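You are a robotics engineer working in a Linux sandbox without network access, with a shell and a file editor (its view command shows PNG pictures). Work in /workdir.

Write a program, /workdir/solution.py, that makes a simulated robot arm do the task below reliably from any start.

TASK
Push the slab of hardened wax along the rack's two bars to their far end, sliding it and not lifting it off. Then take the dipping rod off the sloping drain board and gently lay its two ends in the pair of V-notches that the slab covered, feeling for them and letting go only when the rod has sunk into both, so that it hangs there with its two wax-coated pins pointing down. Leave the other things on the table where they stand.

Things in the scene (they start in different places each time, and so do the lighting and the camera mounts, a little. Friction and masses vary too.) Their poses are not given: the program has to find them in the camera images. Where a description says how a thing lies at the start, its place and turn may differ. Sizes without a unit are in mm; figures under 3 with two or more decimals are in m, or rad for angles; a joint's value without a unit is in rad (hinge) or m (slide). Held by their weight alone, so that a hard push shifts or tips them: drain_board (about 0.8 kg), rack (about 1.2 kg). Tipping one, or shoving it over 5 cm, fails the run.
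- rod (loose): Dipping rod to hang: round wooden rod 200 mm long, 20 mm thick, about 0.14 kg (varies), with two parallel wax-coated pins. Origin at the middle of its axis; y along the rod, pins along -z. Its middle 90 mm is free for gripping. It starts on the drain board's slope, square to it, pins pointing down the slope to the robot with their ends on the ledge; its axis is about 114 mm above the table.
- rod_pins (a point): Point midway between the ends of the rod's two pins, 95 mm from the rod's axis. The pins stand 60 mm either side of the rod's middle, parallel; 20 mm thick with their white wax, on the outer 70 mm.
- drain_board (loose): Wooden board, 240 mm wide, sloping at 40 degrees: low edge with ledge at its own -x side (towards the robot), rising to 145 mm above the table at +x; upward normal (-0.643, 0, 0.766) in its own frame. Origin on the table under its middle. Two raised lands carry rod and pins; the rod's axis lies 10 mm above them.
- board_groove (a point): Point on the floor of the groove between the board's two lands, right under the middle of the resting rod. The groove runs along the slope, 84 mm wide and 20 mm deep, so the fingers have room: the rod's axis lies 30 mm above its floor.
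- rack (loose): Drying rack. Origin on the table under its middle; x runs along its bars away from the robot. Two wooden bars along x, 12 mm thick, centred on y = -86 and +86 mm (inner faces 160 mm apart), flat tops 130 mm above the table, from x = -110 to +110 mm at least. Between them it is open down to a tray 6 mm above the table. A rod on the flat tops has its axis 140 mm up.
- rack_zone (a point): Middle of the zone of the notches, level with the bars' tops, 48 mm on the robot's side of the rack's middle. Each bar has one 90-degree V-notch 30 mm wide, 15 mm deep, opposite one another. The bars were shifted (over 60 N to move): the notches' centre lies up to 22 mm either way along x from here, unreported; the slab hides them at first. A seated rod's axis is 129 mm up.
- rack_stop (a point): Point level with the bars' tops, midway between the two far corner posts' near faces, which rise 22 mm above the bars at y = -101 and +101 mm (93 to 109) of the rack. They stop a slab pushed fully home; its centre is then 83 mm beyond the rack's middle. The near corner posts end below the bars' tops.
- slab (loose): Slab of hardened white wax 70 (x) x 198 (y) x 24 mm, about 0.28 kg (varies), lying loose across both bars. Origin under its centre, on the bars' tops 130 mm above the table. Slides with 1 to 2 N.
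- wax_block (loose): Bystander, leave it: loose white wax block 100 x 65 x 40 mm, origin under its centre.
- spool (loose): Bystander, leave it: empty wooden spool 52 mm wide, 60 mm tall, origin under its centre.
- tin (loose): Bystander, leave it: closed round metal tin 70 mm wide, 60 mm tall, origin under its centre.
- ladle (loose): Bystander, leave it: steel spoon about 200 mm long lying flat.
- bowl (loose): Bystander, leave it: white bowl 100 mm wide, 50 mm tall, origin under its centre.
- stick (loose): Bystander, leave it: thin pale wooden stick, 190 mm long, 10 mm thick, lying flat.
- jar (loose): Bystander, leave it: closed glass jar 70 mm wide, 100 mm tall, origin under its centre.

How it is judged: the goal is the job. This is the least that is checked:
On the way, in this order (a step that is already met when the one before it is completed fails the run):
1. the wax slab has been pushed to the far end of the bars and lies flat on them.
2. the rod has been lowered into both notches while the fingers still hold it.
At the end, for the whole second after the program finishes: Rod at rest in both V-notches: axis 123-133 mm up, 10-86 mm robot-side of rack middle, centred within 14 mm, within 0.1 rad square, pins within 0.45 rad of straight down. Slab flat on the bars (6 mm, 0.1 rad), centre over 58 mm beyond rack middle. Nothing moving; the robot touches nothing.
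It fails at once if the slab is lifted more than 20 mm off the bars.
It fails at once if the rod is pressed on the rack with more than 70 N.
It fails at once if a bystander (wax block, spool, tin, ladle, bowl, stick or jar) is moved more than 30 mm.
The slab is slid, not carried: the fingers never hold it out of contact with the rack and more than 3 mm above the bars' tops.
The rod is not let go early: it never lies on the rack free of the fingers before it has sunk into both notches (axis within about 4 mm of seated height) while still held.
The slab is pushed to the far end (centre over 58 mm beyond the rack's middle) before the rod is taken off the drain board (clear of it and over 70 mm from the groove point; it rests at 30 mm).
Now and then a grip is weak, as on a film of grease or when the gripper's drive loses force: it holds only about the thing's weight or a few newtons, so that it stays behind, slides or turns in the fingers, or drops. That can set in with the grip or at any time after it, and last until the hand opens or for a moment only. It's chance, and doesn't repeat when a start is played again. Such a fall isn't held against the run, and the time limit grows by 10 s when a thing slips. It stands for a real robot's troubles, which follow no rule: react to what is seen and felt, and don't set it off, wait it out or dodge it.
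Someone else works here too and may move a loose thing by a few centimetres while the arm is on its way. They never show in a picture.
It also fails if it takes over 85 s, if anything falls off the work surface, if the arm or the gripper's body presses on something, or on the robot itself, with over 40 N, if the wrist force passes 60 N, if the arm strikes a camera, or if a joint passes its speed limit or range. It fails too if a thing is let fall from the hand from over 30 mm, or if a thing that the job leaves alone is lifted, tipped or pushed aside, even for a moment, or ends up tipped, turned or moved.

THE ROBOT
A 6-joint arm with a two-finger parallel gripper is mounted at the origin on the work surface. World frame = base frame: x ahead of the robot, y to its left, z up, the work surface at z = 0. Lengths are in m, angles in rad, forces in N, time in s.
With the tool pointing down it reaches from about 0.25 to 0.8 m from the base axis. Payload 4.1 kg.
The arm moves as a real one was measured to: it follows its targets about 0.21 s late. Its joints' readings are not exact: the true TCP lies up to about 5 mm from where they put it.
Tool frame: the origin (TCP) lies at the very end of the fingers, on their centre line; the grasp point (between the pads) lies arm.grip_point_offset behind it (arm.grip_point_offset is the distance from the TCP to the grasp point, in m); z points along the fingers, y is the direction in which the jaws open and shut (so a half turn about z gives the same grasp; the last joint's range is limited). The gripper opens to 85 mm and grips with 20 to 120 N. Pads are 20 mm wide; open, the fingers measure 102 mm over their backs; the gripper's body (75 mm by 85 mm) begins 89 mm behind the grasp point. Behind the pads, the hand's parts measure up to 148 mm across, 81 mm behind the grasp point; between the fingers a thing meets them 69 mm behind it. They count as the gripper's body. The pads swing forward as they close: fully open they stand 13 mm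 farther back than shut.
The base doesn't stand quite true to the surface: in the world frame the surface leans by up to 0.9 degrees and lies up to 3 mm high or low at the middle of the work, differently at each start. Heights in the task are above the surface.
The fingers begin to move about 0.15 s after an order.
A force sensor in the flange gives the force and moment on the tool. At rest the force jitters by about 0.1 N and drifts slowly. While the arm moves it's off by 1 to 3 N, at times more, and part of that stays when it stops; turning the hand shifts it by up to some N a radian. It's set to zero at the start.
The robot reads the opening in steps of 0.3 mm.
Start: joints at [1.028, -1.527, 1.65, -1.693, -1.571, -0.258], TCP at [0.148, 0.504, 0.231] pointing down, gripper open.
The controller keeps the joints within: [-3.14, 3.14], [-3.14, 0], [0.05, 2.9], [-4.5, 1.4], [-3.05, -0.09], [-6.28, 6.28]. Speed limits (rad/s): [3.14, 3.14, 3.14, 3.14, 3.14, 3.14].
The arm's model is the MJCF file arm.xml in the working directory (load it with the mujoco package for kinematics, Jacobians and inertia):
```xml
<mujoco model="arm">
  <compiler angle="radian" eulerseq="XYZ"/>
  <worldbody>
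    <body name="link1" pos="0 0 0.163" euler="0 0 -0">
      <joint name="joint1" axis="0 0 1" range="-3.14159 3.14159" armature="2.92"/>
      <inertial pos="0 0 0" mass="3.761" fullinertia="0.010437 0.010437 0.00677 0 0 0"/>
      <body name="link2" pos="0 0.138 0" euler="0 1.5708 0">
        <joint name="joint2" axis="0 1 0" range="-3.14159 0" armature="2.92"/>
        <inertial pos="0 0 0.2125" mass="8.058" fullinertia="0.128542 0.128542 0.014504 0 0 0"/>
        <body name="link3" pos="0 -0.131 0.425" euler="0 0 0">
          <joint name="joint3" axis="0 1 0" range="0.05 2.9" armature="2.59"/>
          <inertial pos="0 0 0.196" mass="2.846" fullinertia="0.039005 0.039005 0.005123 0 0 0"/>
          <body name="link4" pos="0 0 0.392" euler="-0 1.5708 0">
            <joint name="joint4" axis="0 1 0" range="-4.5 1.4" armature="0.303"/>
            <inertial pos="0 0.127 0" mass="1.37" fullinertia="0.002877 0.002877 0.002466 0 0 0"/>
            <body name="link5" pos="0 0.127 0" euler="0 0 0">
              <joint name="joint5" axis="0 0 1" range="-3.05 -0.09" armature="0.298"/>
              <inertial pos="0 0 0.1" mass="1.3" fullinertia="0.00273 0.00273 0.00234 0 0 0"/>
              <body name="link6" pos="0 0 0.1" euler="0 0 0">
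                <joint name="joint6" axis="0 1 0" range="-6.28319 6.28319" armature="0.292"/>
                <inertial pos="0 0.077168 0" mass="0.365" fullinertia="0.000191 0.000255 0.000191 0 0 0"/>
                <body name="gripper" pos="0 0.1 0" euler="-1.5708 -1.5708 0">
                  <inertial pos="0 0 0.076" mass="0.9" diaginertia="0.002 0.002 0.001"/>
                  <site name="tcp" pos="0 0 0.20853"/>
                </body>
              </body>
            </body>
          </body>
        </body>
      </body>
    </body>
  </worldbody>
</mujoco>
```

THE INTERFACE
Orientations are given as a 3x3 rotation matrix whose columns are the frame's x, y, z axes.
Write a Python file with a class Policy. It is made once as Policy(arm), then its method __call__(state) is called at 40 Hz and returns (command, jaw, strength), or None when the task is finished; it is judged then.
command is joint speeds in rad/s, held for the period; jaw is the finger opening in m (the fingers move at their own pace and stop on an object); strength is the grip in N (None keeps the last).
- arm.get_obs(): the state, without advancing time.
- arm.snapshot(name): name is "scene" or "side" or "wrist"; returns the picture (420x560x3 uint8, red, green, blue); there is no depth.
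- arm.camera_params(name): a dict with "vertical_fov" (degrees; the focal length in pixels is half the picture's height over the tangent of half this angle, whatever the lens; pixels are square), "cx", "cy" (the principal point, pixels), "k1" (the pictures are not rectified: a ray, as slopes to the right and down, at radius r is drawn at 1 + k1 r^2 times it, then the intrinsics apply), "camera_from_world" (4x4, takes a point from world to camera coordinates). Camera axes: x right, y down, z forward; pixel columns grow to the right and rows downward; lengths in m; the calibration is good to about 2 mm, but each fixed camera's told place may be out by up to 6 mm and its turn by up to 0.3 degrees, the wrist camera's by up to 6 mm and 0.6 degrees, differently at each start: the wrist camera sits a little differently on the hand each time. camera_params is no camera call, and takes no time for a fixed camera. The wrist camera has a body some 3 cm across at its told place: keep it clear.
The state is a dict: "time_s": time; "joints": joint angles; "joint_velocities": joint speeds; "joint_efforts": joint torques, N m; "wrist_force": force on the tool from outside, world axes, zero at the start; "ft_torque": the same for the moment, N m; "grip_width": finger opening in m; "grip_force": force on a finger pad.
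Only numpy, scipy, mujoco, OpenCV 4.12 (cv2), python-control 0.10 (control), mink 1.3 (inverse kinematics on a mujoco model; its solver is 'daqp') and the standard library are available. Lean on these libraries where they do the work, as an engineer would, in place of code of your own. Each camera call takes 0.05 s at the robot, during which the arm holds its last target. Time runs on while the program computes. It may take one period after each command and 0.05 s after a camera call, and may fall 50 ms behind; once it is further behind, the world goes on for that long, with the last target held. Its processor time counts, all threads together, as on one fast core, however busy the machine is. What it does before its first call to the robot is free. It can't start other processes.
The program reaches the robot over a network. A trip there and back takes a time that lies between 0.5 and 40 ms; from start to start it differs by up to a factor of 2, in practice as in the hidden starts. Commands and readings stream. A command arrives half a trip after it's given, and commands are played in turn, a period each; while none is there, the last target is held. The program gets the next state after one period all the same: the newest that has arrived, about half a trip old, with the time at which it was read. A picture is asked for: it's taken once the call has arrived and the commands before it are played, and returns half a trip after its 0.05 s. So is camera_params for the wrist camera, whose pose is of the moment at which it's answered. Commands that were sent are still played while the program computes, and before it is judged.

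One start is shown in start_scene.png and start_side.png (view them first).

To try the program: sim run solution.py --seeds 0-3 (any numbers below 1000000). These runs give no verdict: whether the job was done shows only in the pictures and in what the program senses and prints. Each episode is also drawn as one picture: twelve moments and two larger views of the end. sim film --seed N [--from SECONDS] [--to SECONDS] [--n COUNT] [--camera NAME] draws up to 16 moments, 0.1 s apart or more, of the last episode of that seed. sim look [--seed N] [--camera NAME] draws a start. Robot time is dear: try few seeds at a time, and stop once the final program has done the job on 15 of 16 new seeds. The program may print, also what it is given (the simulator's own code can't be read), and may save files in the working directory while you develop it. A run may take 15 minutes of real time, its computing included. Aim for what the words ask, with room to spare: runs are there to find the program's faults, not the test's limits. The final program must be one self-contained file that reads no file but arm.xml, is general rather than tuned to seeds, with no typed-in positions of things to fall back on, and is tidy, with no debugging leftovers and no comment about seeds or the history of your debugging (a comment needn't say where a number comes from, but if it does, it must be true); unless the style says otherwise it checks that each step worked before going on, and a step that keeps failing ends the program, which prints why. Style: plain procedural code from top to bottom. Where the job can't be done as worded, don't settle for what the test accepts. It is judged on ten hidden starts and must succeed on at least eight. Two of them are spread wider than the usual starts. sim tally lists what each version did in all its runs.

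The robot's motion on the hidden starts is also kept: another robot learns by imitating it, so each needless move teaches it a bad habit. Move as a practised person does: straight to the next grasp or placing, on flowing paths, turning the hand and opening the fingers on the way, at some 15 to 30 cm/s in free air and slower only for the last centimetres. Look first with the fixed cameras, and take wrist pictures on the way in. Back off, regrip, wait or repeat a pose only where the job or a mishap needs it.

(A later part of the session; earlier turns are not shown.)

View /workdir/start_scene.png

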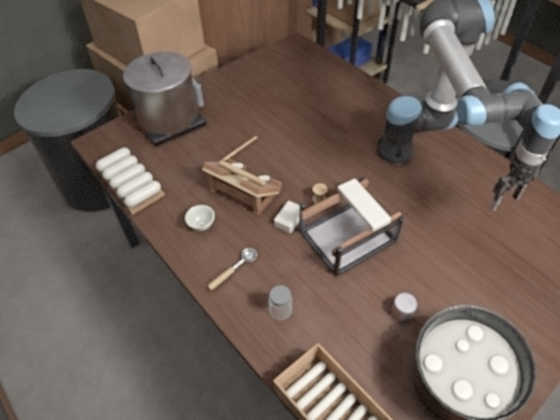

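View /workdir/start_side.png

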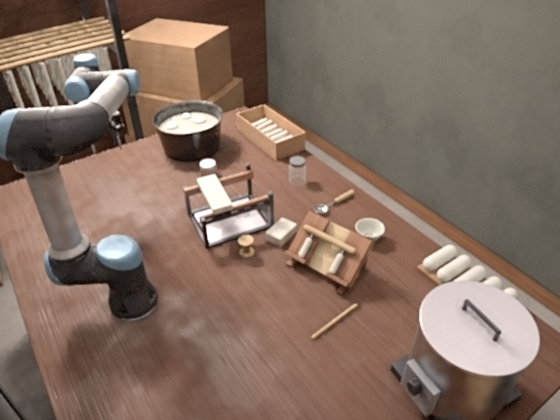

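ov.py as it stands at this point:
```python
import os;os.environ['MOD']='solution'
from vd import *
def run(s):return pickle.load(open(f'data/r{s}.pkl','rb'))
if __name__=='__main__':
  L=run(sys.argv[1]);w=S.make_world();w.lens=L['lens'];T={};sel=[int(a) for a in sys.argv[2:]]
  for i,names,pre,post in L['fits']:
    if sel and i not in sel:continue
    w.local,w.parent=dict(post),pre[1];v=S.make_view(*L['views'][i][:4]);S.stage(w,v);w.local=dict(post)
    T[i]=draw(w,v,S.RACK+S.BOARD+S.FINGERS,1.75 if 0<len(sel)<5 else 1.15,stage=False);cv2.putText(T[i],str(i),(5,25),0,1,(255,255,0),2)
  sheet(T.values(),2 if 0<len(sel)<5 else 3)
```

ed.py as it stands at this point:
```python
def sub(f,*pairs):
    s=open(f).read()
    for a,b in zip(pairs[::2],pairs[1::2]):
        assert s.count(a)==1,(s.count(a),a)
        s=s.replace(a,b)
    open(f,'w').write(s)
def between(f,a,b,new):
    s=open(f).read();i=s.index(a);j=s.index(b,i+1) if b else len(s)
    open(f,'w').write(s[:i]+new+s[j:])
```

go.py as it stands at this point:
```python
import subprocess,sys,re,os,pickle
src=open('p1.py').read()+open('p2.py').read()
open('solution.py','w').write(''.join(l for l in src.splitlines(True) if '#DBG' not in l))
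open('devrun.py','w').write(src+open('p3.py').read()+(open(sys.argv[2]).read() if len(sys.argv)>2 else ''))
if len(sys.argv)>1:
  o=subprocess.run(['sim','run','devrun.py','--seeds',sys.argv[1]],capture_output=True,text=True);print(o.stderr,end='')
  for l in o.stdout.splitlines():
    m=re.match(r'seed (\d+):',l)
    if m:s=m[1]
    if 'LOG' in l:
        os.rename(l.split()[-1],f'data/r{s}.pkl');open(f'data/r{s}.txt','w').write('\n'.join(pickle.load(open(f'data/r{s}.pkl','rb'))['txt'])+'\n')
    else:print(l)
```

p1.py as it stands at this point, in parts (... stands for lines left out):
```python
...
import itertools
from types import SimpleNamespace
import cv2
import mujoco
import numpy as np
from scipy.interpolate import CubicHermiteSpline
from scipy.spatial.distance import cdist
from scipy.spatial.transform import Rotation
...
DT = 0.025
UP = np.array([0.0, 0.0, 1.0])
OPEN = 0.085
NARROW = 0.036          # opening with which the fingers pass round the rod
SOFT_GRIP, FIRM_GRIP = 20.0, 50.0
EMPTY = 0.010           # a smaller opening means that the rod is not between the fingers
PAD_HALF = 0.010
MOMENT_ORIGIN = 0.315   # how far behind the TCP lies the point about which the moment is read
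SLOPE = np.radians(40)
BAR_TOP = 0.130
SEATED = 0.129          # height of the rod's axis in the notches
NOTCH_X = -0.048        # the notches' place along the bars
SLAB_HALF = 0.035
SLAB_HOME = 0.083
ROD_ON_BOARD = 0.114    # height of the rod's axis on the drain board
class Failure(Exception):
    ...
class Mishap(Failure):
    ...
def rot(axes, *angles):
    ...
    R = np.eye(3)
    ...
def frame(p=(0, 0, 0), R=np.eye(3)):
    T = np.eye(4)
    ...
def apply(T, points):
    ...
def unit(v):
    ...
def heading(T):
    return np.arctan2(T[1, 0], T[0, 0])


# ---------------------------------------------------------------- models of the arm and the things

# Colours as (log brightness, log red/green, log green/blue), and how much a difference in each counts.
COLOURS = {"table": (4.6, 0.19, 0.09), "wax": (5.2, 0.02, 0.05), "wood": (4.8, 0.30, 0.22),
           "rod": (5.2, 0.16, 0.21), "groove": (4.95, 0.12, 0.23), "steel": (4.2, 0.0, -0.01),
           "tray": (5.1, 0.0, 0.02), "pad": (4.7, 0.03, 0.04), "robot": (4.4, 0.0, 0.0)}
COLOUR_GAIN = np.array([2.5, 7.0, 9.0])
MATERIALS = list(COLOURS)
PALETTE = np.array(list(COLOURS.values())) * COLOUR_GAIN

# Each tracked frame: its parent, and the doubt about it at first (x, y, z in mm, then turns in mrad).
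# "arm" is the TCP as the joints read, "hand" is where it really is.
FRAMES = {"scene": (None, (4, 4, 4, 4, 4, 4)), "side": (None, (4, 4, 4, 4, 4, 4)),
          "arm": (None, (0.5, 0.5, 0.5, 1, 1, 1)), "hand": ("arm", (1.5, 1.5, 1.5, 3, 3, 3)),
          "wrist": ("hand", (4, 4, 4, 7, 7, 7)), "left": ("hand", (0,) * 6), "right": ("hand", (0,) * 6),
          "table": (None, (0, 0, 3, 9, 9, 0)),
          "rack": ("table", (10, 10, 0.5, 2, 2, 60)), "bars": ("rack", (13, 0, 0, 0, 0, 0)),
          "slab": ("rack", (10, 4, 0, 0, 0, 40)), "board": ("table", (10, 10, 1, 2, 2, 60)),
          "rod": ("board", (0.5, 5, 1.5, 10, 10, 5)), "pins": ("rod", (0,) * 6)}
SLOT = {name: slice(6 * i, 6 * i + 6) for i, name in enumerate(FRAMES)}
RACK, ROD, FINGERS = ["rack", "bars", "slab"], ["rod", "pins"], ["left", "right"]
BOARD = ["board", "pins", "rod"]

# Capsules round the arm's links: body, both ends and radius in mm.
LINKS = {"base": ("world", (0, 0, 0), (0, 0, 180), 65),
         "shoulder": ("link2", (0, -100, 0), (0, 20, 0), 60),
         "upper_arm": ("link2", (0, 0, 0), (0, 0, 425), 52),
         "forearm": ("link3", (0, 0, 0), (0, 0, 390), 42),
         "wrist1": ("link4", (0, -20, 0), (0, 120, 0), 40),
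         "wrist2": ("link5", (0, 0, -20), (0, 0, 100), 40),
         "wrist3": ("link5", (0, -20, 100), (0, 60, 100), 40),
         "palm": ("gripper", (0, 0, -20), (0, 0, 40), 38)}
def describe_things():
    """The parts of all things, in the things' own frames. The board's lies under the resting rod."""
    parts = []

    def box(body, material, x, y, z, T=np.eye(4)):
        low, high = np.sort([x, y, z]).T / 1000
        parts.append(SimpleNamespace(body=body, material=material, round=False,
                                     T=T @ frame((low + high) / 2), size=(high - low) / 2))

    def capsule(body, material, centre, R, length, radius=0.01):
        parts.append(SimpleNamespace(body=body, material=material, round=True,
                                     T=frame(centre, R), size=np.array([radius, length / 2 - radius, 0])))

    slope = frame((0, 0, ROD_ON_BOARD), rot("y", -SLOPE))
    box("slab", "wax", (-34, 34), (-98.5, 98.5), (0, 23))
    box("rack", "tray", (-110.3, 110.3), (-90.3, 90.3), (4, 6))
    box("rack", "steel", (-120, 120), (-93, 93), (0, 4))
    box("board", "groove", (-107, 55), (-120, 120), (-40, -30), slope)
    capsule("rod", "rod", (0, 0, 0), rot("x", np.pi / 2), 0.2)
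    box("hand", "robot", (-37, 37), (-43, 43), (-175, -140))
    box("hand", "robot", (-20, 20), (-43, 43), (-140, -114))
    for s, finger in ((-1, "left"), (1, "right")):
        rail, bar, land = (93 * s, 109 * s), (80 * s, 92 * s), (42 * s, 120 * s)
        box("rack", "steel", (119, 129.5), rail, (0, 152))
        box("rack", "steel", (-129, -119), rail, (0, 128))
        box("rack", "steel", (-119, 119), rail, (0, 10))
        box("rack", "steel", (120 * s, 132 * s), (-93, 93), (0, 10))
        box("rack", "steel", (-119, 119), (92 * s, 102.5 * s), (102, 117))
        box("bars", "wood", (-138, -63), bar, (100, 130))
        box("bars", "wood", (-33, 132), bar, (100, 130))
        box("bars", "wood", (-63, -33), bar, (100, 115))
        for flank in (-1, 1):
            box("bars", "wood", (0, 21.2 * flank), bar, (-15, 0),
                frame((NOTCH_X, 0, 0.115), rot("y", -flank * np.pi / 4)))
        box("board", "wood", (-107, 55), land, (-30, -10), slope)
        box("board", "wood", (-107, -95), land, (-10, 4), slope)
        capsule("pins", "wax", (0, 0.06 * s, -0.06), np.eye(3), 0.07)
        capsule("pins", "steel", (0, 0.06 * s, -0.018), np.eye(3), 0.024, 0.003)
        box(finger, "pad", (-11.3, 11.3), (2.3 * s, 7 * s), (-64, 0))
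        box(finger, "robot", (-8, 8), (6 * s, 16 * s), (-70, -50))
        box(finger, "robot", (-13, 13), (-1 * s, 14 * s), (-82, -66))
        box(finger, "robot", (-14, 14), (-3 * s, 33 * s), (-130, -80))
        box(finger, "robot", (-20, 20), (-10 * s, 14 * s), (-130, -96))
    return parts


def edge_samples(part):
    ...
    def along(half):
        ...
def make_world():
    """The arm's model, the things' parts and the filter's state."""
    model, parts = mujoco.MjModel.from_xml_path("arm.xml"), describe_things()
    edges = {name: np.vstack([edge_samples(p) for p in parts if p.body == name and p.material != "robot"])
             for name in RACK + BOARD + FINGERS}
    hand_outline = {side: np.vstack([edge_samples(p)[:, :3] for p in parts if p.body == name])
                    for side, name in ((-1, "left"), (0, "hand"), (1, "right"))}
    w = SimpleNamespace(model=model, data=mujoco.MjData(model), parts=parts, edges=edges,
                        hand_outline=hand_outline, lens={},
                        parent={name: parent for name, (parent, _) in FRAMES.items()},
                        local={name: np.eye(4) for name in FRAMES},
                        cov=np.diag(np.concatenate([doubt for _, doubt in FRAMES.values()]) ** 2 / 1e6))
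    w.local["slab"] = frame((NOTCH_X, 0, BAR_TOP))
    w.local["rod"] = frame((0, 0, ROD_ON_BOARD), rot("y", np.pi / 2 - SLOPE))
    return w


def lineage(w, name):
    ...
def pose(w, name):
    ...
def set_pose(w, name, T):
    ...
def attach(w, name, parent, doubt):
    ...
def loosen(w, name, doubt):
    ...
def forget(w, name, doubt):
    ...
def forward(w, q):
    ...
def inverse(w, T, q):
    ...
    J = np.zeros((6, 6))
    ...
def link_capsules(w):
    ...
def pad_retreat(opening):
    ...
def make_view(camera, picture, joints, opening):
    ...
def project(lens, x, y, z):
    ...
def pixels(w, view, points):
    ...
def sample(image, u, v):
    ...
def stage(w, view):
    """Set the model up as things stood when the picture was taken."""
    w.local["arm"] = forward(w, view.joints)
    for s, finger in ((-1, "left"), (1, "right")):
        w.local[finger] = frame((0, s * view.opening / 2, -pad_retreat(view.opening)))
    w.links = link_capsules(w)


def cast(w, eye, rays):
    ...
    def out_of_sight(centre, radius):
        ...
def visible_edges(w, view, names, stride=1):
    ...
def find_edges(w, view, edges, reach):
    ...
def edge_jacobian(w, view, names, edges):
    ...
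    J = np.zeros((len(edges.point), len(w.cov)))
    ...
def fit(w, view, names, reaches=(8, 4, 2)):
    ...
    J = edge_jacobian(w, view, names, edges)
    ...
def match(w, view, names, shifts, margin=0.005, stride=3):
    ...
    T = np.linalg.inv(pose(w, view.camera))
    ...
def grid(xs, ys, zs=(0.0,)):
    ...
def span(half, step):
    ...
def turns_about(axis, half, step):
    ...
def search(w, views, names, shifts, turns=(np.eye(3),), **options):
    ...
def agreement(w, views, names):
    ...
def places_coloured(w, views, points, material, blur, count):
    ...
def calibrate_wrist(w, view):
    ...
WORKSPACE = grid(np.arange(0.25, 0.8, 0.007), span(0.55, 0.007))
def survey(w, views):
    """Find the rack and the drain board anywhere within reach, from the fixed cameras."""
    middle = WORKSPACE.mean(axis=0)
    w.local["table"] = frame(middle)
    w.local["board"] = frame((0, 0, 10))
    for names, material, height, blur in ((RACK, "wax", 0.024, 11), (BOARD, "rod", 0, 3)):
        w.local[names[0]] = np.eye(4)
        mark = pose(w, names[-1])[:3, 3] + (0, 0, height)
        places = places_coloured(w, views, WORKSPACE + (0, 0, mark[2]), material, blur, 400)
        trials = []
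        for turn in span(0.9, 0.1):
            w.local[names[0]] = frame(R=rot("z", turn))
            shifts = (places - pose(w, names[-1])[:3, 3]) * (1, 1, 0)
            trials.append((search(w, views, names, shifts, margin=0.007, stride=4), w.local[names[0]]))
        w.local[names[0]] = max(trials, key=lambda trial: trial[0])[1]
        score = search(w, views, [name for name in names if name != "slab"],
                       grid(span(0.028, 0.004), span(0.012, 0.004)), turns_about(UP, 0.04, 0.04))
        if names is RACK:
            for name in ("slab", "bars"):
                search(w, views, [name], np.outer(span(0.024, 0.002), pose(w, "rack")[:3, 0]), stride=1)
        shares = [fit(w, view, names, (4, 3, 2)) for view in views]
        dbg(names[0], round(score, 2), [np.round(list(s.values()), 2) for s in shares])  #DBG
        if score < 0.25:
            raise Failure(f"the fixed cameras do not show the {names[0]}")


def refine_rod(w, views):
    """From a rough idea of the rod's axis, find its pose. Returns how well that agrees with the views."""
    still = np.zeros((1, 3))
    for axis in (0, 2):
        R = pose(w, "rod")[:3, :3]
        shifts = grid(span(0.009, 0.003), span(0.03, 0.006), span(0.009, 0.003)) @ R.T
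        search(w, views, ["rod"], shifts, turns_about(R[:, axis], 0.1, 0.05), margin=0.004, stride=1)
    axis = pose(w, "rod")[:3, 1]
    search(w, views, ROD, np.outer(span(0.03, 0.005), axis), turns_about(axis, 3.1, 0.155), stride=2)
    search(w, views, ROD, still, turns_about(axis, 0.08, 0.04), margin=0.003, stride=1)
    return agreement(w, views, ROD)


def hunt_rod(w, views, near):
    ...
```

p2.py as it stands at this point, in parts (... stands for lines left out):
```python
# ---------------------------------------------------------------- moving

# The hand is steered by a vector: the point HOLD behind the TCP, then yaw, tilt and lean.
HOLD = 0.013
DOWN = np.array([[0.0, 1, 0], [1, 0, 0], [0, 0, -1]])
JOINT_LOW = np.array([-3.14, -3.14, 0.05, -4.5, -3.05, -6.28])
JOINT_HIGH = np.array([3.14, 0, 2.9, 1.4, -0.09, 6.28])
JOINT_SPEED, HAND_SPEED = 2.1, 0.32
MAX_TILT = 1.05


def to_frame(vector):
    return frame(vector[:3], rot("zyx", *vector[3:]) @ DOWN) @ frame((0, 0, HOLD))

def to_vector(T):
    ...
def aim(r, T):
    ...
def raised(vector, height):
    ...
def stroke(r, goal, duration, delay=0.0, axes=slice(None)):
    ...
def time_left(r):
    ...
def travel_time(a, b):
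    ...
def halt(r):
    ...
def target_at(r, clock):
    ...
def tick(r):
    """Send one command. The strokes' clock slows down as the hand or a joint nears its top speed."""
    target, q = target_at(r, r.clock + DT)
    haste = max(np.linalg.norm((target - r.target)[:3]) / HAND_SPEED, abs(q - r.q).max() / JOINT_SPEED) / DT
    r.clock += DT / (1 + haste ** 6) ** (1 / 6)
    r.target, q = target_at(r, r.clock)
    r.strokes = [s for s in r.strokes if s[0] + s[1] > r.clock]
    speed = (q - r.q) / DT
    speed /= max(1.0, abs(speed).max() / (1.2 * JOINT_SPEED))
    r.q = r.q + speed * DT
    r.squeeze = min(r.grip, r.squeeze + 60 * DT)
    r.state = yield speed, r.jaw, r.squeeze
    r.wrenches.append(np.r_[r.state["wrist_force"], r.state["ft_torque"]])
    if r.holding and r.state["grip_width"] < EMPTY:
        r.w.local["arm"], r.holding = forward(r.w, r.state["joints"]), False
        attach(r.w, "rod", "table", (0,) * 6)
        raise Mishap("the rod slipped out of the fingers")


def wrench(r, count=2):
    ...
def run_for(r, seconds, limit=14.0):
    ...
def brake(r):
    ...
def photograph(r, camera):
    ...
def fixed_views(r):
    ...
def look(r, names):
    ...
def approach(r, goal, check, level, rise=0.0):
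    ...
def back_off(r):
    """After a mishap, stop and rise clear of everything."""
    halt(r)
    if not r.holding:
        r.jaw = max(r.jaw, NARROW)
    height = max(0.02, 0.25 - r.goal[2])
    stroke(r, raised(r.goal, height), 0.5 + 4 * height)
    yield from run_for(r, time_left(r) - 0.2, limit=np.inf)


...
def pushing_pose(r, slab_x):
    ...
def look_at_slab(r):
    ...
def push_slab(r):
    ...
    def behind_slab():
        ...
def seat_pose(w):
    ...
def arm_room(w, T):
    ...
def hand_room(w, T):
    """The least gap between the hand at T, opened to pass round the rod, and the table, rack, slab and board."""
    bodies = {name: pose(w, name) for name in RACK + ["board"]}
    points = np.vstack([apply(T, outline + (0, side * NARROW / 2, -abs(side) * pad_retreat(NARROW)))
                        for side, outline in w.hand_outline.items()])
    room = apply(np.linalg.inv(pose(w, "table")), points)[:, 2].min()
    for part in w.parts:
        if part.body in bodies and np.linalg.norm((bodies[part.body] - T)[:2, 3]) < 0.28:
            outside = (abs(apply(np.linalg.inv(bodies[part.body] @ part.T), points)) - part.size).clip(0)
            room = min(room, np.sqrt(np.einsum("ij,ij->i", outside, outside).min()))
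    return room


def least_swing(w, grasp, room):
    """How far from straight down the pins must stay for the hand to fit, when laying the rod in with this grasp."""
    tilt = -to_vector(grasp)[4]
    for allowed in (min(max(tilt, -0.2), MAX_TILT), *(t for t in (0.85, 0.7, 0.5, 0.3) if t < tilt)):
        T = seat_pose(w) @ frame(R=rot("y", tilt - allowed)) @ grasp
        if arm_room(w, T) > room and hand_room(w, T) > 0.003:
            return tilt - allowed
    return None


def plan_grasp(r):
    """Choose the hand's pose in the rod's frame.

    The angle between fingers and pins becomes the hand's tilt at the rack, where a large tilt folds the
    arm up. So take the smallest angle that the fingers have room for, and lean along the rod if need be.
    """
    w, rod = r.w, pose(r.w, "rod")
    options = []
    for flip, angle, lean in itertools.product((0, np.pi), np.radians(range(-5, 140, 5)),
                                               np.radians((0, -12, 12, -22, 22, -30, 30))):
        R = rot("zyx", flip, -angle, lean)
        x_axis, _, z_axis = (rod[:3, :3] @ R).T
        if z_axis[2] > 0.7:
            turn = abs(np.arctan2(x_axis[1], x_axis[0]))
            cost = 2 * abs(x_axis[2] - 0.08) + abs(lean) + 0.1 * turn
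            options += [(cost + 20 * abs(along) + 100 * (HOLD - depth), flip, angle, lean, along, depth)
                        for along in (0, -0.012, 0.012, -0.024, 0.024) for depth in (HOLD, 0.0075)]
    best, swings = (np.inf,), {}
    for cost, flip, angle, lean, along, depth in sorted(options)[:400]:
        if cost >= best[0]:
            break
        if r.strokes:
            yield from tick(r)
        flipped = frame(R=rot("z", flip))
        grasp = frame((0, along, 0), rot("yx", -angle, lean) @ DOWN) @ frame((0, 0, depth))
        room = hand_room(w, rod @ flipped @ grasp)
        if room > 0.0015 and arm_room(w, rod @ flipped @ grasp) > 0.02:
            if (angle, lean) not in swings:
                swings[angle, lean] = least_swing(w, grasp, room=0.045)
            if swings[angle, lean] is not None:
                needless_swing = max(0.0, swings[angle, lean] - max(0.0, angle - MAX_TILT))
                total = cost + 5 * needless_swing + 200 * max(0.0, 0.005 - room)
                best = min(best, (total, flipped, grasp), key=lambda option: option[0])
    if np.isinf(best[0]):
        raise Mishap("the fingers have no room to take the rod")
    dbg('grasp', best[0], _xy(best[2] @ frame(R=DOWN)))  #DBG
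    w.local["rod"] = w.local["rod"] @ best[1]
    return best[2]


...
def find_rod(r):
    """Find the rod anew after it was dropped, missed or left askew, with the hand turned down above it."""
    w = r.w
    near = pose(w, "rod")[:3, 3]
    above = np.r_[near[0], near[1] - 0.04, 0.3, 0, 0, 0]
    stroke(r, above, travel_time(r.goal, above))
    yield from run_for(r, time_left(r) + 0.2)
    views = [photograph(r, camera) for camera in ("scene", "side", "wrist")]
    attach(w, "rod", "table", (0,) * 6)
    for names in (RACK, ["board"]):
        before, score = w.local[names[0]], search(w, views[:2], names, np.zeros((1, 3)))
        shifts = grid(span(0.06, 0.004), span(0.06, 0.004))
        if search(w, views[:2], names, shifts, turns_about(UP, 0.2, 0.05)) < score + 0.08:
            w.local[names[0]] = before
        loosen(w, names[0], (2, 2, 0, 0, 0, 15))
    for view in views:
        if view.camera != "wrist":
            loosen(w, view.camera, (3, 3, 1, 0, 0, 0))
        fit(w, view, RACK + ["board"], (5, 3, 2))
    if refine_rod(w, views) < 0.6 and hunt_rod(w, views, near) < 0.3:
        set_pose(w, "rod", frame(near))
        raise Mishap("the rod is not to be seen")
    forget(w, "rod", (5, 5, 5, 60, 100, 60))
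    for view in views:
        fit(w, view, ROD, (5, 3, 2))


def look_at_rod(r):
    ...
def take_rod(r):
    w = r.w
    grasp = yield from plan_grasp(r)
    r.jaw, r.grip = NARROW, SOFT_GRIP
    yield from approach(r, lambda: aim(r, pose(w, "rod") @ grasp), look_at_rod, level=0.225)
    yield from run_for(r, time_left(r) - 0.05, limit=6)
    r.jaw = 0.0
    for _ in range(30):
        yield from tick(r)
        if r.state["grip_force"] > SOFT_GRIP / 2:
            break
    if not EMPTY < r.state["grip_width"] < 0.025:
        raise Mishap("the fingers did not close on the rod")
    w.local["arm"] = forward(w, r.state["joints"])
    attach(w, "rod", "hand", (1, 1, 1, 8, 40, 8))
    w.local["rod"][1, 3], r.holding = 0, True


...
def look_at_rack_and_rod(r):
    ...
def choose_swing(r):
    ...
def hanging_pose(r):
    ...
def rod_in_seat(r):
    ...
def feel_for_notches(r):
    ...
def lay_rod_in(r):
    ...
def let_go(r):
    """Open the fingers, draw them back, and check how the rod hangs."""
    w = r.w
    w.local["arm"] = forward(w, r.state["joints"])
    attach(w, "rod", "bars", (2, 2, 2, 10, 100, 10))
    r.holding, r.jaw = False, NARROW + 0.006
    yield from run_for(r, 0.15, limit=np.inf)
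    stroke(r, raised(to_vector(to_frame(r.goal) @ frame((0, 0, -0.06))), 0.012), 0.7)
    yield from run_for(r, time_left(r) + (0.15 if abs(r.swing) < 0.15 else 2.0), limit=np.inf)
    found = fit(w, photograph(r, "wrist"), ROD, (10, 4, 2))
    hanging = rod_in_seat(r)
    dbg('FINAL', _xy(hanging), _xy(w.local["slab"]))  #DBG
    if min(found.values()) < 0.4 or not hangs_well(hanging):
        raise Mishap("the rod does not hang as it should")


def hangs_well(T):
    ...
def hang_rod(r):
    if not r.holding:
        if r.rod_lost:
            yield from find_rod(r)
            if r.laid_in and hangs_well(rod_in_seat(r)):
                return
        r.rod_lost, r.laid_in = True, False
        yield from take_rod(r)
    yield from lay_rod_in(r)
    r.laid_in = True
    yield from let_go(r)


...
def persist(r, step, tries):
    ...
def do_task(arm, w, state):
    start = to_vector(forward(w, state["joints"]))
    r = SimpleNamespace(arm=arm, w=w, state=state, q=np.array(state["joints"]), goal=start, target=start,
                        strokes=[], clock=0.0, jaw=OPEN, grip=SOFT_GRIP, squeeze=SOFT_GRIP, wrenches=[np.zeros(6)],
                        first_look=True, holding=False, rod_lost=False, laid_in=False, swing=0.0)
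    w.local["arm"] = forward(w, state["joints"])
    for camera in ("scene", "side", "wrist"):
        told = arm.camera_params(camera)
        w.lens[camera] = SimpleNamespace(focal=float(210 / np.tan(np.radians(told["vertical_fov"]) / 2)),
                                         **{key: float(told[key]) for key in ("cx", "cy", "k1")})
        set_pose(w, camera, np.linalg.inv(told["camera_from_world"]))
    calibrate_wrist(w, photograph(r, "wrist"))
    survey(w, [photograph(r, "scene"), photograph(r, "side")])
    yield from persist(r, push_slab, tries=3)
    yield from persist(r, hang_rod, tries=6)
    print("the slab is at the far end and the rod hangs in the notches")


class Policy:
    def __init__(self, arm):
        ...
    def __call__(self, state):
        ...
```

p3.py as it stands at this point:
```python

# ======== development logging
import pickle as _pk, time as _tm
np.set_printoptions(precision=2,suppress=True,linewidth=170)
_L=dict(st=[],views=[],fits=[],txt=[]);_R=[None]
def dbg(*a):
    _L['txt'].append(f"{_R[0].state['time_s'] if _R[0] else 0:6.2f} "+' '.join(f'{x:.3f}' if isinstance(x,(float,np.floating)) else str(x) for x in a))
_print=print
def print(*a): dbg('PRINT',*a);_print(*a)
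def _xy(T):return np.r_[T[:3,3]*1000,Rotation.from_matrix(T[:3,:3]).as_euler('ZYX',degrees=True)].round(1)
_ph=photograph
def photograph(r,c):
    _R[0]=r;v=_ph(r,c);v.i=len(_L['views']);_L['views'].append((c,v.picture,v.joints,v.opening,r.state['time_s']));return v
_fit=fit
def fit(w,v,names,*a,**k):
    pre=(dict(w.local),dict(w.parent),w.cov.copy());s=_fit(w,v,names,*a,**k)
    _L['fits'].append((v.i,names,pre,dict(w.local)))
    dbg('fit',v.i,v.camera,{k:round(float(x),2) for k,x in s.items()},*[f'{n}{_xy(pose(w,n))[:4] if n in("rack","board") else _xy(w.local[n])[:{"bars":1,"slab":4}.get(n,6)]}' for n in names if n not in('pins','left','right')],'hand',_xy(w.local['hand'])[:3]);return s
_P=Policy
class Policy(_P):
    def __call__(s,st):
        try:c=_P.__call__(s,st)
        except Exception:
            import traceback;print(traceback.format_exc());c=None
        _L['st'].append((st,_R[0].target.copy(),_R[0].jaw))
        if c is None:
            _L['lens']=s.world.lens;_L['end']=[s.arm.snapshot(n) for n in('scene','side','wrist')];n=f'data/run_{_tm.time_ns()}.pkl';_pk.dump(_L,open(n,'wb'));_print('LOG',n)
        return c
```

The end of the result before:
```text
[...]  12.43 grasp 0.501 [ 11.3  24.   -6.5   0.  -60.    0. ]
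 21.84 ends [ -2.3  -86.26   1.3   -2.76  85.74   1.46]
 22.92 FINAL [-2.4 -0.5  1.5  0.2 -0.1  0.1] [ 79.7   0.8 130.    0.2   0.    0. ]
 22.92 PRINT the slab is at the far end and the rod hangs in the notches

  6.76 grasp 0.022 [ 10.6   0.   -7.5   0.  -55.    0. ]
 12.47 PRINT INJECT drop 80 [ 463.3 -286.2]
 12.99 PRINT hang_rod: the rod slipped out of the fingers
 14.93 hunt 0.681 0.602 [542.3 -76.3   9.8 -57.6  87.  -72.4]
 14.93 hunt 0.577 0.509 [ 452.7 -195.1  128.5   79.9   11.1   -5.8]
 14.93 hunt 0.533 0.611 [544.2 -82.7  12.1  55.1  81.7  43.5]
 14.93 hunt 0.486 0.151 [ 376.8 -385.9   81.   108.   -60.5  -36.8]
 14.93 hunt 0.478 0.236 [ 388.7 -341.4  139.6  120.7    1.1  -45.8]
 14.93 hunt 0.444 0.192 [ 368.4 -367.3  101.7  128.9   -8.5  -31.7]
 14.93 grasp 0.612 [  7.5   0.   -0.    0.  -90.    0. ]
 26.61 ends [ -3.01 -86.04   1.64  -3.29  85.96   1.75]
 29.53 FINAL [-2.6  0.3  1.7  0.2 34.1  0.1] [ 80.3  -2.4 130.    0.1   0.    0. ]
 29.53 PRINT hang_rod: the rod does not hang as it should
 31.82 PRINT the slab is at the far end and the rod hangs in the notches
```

```bash
cd /workdir; sim film --seed 3 --from 10 --to 25.8 --n 16 --camera side; python -c "
from ov import *
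sheet([im if k==2 else cv2.resize(im[110:320,130:410],None,fx=2,fy=2) for s in (1,10,11) for k,im in enumerate(run(s)['end'])],3)"; tail -n 9 data/r1.txt data/r11.txt | cut -c1-170
```

View /workdir/pics/film_37_3.png

View /workdir/z.png

```text
picture: /workdir/pics/part_0_3.png
==> data/r1.txt <==
 18.40 FINAL [-0.4  6.3  0.4 -0.1 25.4 -0.2] [ 79.5   2.2 130.    0.2   0.    0. ]
 18.40 PRINT hang_rod: the rod does not hang as it should
 20.73 fit 18 scene {'rack': 0.88, 'bars': 0.8, 'slab': 1.0, 'board': 0.92} rack[479.9 127.3   1.7  -2.3] bars[-15.6] slab[ 79.5   2.2 130.    0.2] board[ 457.3 -184.6   
 20.73 fit 19 side {'rack': 0.8, 'bars': 0.83, 'slab': 0.97, 'board': 0.76} rack[480.2 127.3   1.7  -2.3] bars[-15.6] slab[ 79.5   2.2 130.    0.2] board[ 457.  -184.6   
 20.73 fit 20 wrist {'rack': 0.89, 'bars': 0.87, 'slab': 0.94, 'board': 0.95} rack[482.6 126.5   0.4  -2.4] bars[-15.6] slab[ 79.5   2.3 130.    0.3] board[ 457.9 -186.  
 20.73 fit 18 scene {'rod': 1.0, 'pins': 0.76} rod[-102.3  135.9  130.9   -3.4   -4.2    1.6] hand [-0.6  0.5  2.6]
 20.73 fit 19 side {'rod': 0.7, 'pins': 1.0} rod[-102.8  135.7  130.3   -2.8   -3.7    0.9] hand [-0.6  0.5  2.6]
 20.73 fit 20 wrist {'rod': 1.0, 'pins': 1.0} rod[-103.1  134.9  130.4   -2.5   -4.1    0.7] hand [-0.5  0.5  2.6]
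 20.73 PRINT the slab is at the far end and the rod hangs in the notches

==> data/r11.txt <==
 29.53 FINAL [-2.6  0.3  1.7  0.2 34.1  0.1] [ 80.3  -2.4 130.    0.1   0.    0. ]
 29.53 PRINT hang_rod: the rod does not hang as it should
 31.82 fit 17 scene {'rack': 0.83, 'bars': 0.68, 'slab': 0.85, 'board': 0.91} rack[ 464.2 -285.4   -2.3   -8.6] bars[7.6] slab[ 80.3  -2.4 130.    0.1] board[396.5 292.6 
 31.82 fit 18 side {'rack': 0.87, 'bars': 0.83, 'slab': 0.75, 'board': 0.85} rack[ 464.3 -285.8   -2.3   -8.5] bars[7.6] slab[ 80.3  -2.4 130.    0.1] board[396.4 292.6  
 31.82 fit 19 wrist {'rack': 0.86, 'bars': 0.86, 'slab': 0.98, 'board': 0.0} rack[ 464.7 -286.2   -2.5   -8.5] bars[7.7] slab[ 80.1  -2.4 130.    0.1] board[396.5 292.4  
 31.82 fit 17 scene {'rod': 0.88, 'pins': 0.95} rod[ -96.6 -274.9  131.5   -7.4   -6.9   -3.2] hand [-0.8  0.1 -0.8]
 31.82 fit 18 side {'rod': 0.86, 'pins': 0.36} rod[ -97.3 -275.6  130.6   -8.    -7.6   -2.6] hand [-0.8  0.1 -0.8]
 31.82 fit 19 wrist {'rod': 0.96, 'pins': 0.6} rod[ -97.7 -279.   129.6   -8.2   -7.4   -2.1] hand [-0.6  0.1 -0.9]
 31.82 PRINT the slab is at the far end and the rod hangs in the notches
```

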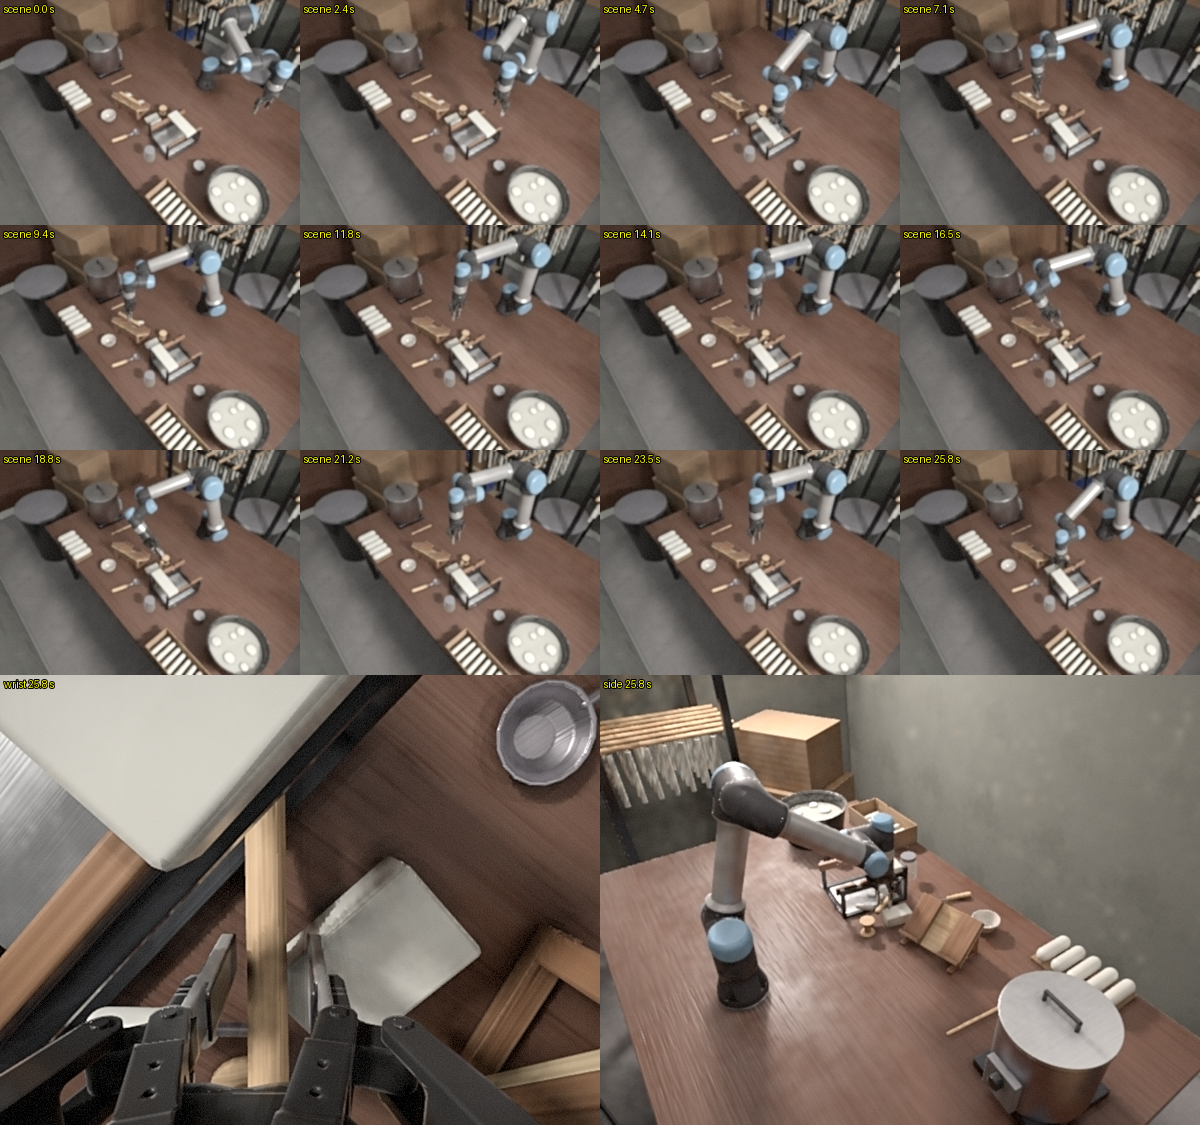

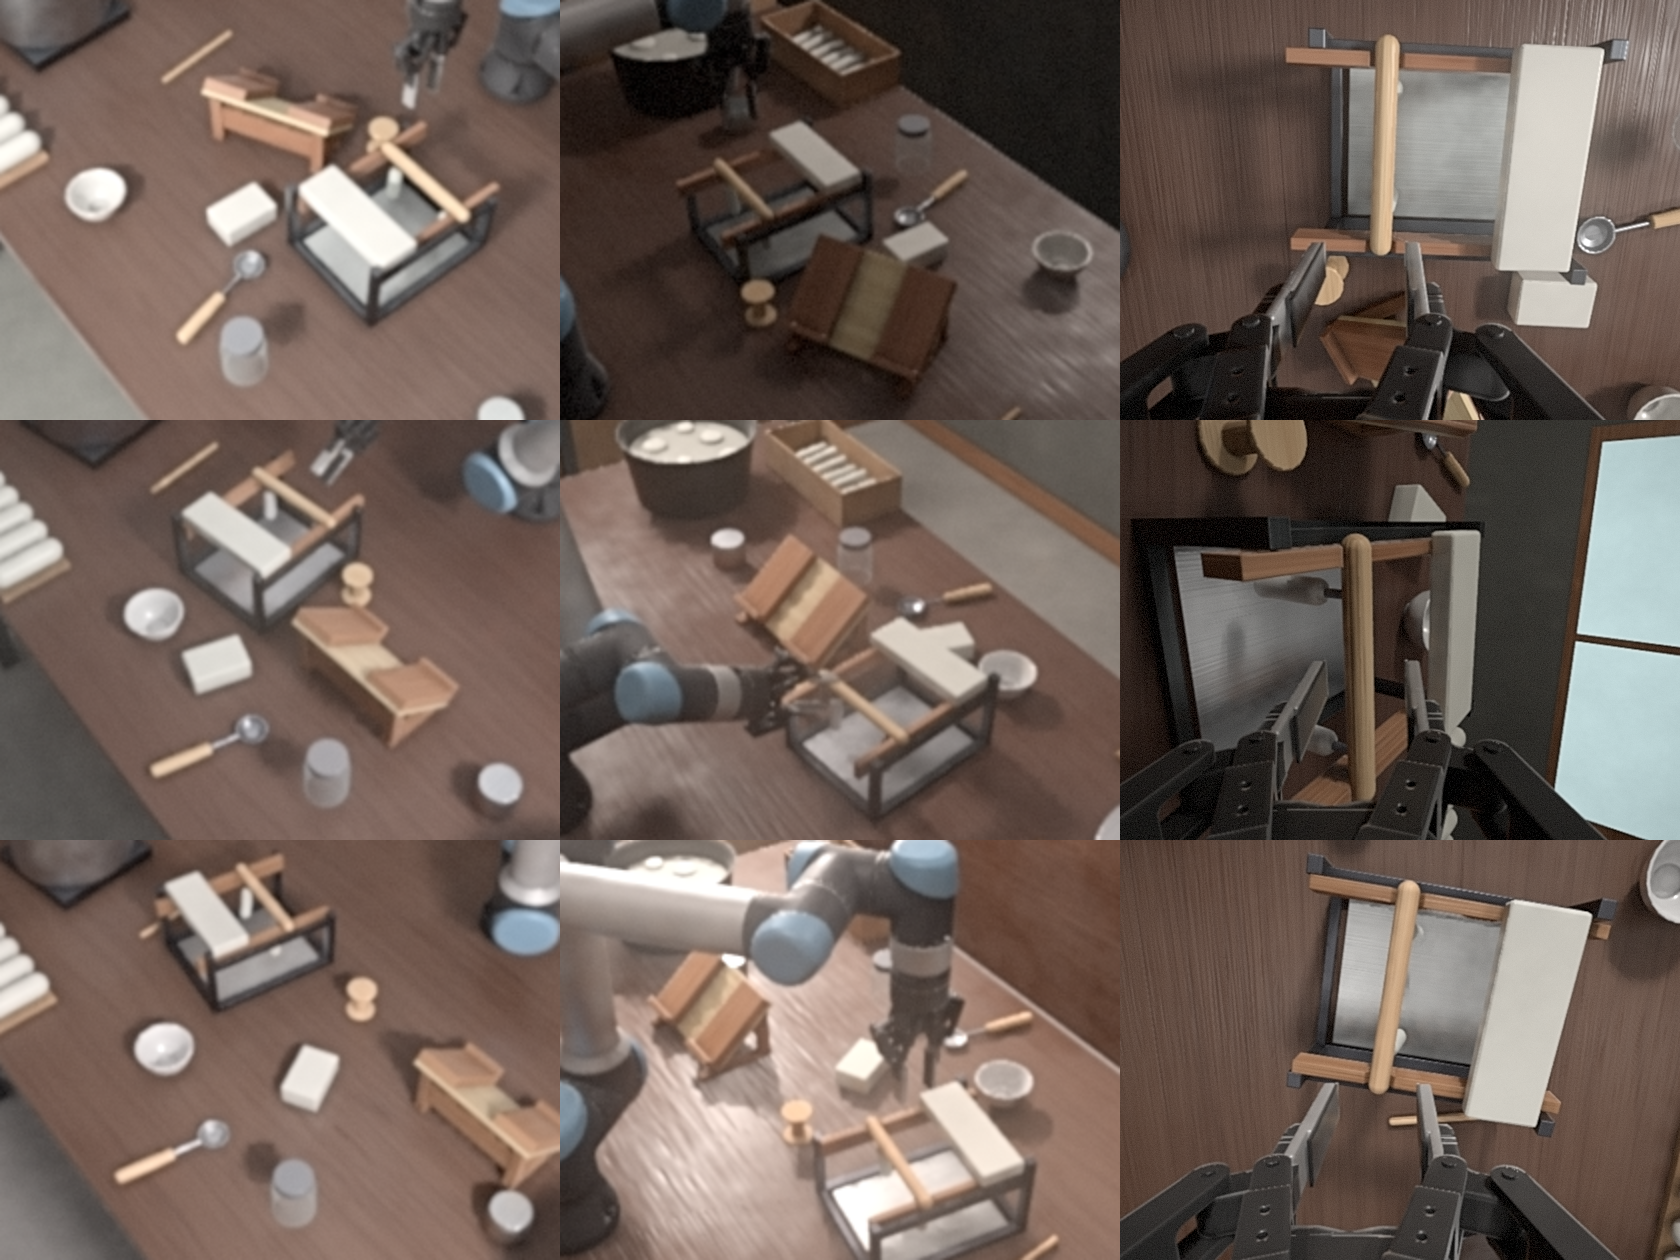

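```bash
cd /workdir; cat > e10.py <<'E'
from ed import *
f='p1.py'
sub(f,'"pins": ("rod", (0,) * 6)}','"pins": ("rod", (0,) * 6),\n          "block": ("table", (0,) * 6), "spool": ("table", (0,) * 6)}',
'BOARD = ["board", "pins", "rod"]\n','BOARD = ["board", "pins", "rod"]\nNOWHERE = frame((5, 0, 0))      # stands for the pose of a thing that has not been seen\n',
'    w.local["board"] = frame((0, 0, 10))\n','',
'    w.local["slab"] = frame((NOTCH_X','    w.local.update(board=NOWHERE, block=NOWHERE, spool=NOWHERE)\n    w.local["slab"] = frame((NOTCH_X',
'    for s, finger in ((-1, "left"), (1, "right")):\n        rail','''    box("block", "wax", (-50, 50), (-32.5, 32.5), (0, 40))
    for half, z in ((24, (0, 7)), (10, (7, 53)), (24, (53, 60))):
        box("spool", "rod", (-half, half), (-half, half), z)
    for s, finger in ((-1, "left"), (1, "right")):
        rail''','def refine_rod(','''def find_bystanders(w, views):
    """Find the wax block and the spool, which stand where a dropped rod comes down."""
    for name, material, top, turns in (("block", "wax", 0.04, turns_about(UP, 1.5, 0.15)),
                                       ("spool", "rod", 0.06, turns_about(UP, 0.4, 0.4))):
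        middle = WORKSPACE.mean(axis=0)
        places = places_coloured(w, views, WORKSPACE + (0, 0, top), material, 5, 900) - middle - (0, 0, top)
        parts, w.parts = w.parts, [part for part in w.parts if part.body == name]
        set_pose(w, name, frame(middle))
        search(w, views, [name], places, turns, stride=2)
        w.parts = parts
        score = search(w, views, [name], grid(span(0.01, 0.002), span(0.01, 0.002)), turns_about(UP, 0.1, 0.05),
                       margin=0.003, stride=1)
        dbg(name, score, _xy(pose(w, name)))  #DBG
        if score < 0.2:
            w.local[name] = NOWHERE


def refine_rod(''')
f='p2.py'
sub(f,'''pass round the rod, and the table, rack, slab and board."""
    bodies = {name: pose(w, name) for name in RACK + ["board"]}
    points = np.vstack([apply(T, outline + (0, side * NARROW / 2, -abs(side) * pad_retreat(NARROW)))
                        for side, outline in w.hand_outline.items()])
''','''pass round the rod, and the table or a thing on it."""
    bodies = {name: pose(w, name) for name in RACK + ["board", "block", "spool"]}
    camera = apply(w.local["wrist"], grid(*[span(0.02, 0.01)] * 3))
    points = apply(T, np.vstack([camera] + [outline + (0, side * NARROW / 2, -abs(side) * pad_retreat(NARROW))
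                                            for side, outline in w.hand_outline.items()]))
''','tilt = -to_vector(grasp)[4]','tilt = np.arctan2(grasp[0, 2], -grasp[2, 2])',
'''        room = hand_room(w, rod @ flipped @ grasp)
        if room > 0.0015 and arm_room(w, rod @ flipped @ grasp) > 0.02:
''','''        T = rod @ flipped @ grasp
        room = hand_room(w, T)
        way_down = (frame(UP * height) @ T for height in ((0.015, 0.035, 0.06, 0.09, 0.12) if r.rod_lost else ()))
        if room > 0.0015 and all(hand_room(w, above) > 0.003 for above in way_down) and arm_room(w, T) > 0.02:
''','sorted(options)[:400]','sorted(options)[:1200]',
'    if refine_rod(w, views) < 0.6 and','    find_bystanders(w, views[:2])\n    if refine_rod(w, views) < 0.6 and',
'/ HAND_SPEED, abs','/ r.top_speed, abs','JOINT_SPEED, HAND_SPEED = 2.1, 0.32','JOINT_SPEED, HAND_SPEED, CREEP_SPEED = 2.1, 0.32, 0.018','first_look=True,','top_speed=HAND_SPEED, first_look=True,',
'''    yield from run_for(r, time_left(r) - 0.05, limit=6)
    r.jaw = 0.0''','''    r.top_speed = HAND_SPEED if w.parent["rod"] == "board" else CREEP_SPEED
    yield from run_for(r, time_left(r) - 0.05, limit=5)
    r.jaw, r.top_speed = 0.0, HAND_SPEED''','''    halt(r)
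    if not r.holding:''','''    halt(r)
    r.top_speed = HAND_SPEED
    if not r.holding:''','''        r.rod_lost, r.laid_in = True, False
        yield from take_rod(r)''','''        yield from take_rod(r)''','''    r.jaw, r.grip = NARROW, SOFT_GRIP
''','''    r.jaw, r.grip, r.rod_lost, r.laid_in = NARROW, SOFT_GRIP, True, False
''','''    yield from run_for(r, time_left(r) + (0.15 if abs(r.swing) < 0.15 else 2.0), limit=np.inf)
''','''    yield from run_for(r, time_left(r) + 0.15, limit=np.inf)
    if w.local["rod"][2, 2] < np.cos(0.1):      # the pins swing down by their own weight
        yield from run_for(r, 1.5, limit=np.inf)
        refine_rod(w, fixed_views(r) + [photograph(r, "wrist")])
''')
sub('p3.py',"def print(*a): dbg('PRINT',*a);_print(*a)","""_N=f'data/run_{_tm.time_ns()}.pkl'
def print(*a):
    dbg('PRINT',*a);_print(*a)
    if ':' in str(a[0]):_dump()
def _dump(_s=[]):
    _L['lens']=_R[0].w.lens;_pk.dump(_L,open(_N,'wb'))
    if not _s:_s.append(1);_print('LOG',_N)""","n=f'data/run_{_tm.time_ns()}.pkl';_pk.dump(_L,open(n,'wb'));_print('LOG',n)","_dump()")
E
python e10.py; python go.py; python - <<'E'
from ov import *
T=[]
for i in range(16):
    d=load(i);q=d['st']['joints'];w=world({n:d[n][1] for n in('scene','side','wrist')},q)
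    V=[S.make_view(n,d[n][0],q,.085) for n in('scene','side')];S.survey(w,V);S.find_bystanders(w,V)
    for n in('block','spool'):w.edges[n]=np.vstack([S.edge_samples(p) for p in w.parts if p.body==n])
    T.append(draw(w,V[0],['block','spool'],1.7,(140,110,290,220)))
sheet(T,4)
E
```

```text
Traceback (most recent call last):
  File "<stdin>", line 5, in <module>
  File "/workdir/solution.py", line 534, in find_bystanders
    search(w, views, [name], places, turns, stride=2)
    ~~~~~~^^^^^^^^^^^^^^^^^^^^^^^^^^^^^^^^^^^^^^^^^^^
  File "/workdir/solution.py", line 465, in search
    score = np.mean([match(w, view, names, shifts, **options) for view in views], axis=0)
                     ~~~~~^^^^^^^^^^^^^^^^^^^^^^^^^^^^^^^^^^^
  File "/workdir/solution.py", line 431, in match
    edges = visible_edges(w, view, names, stride)
  File "/workdir/solution.py", line 340, in visible_edges
    T, rows = pose(w, name), w.edges[name][::stride]
                             ~~~~~~~^^^^^^
KeyError: 'block'
```

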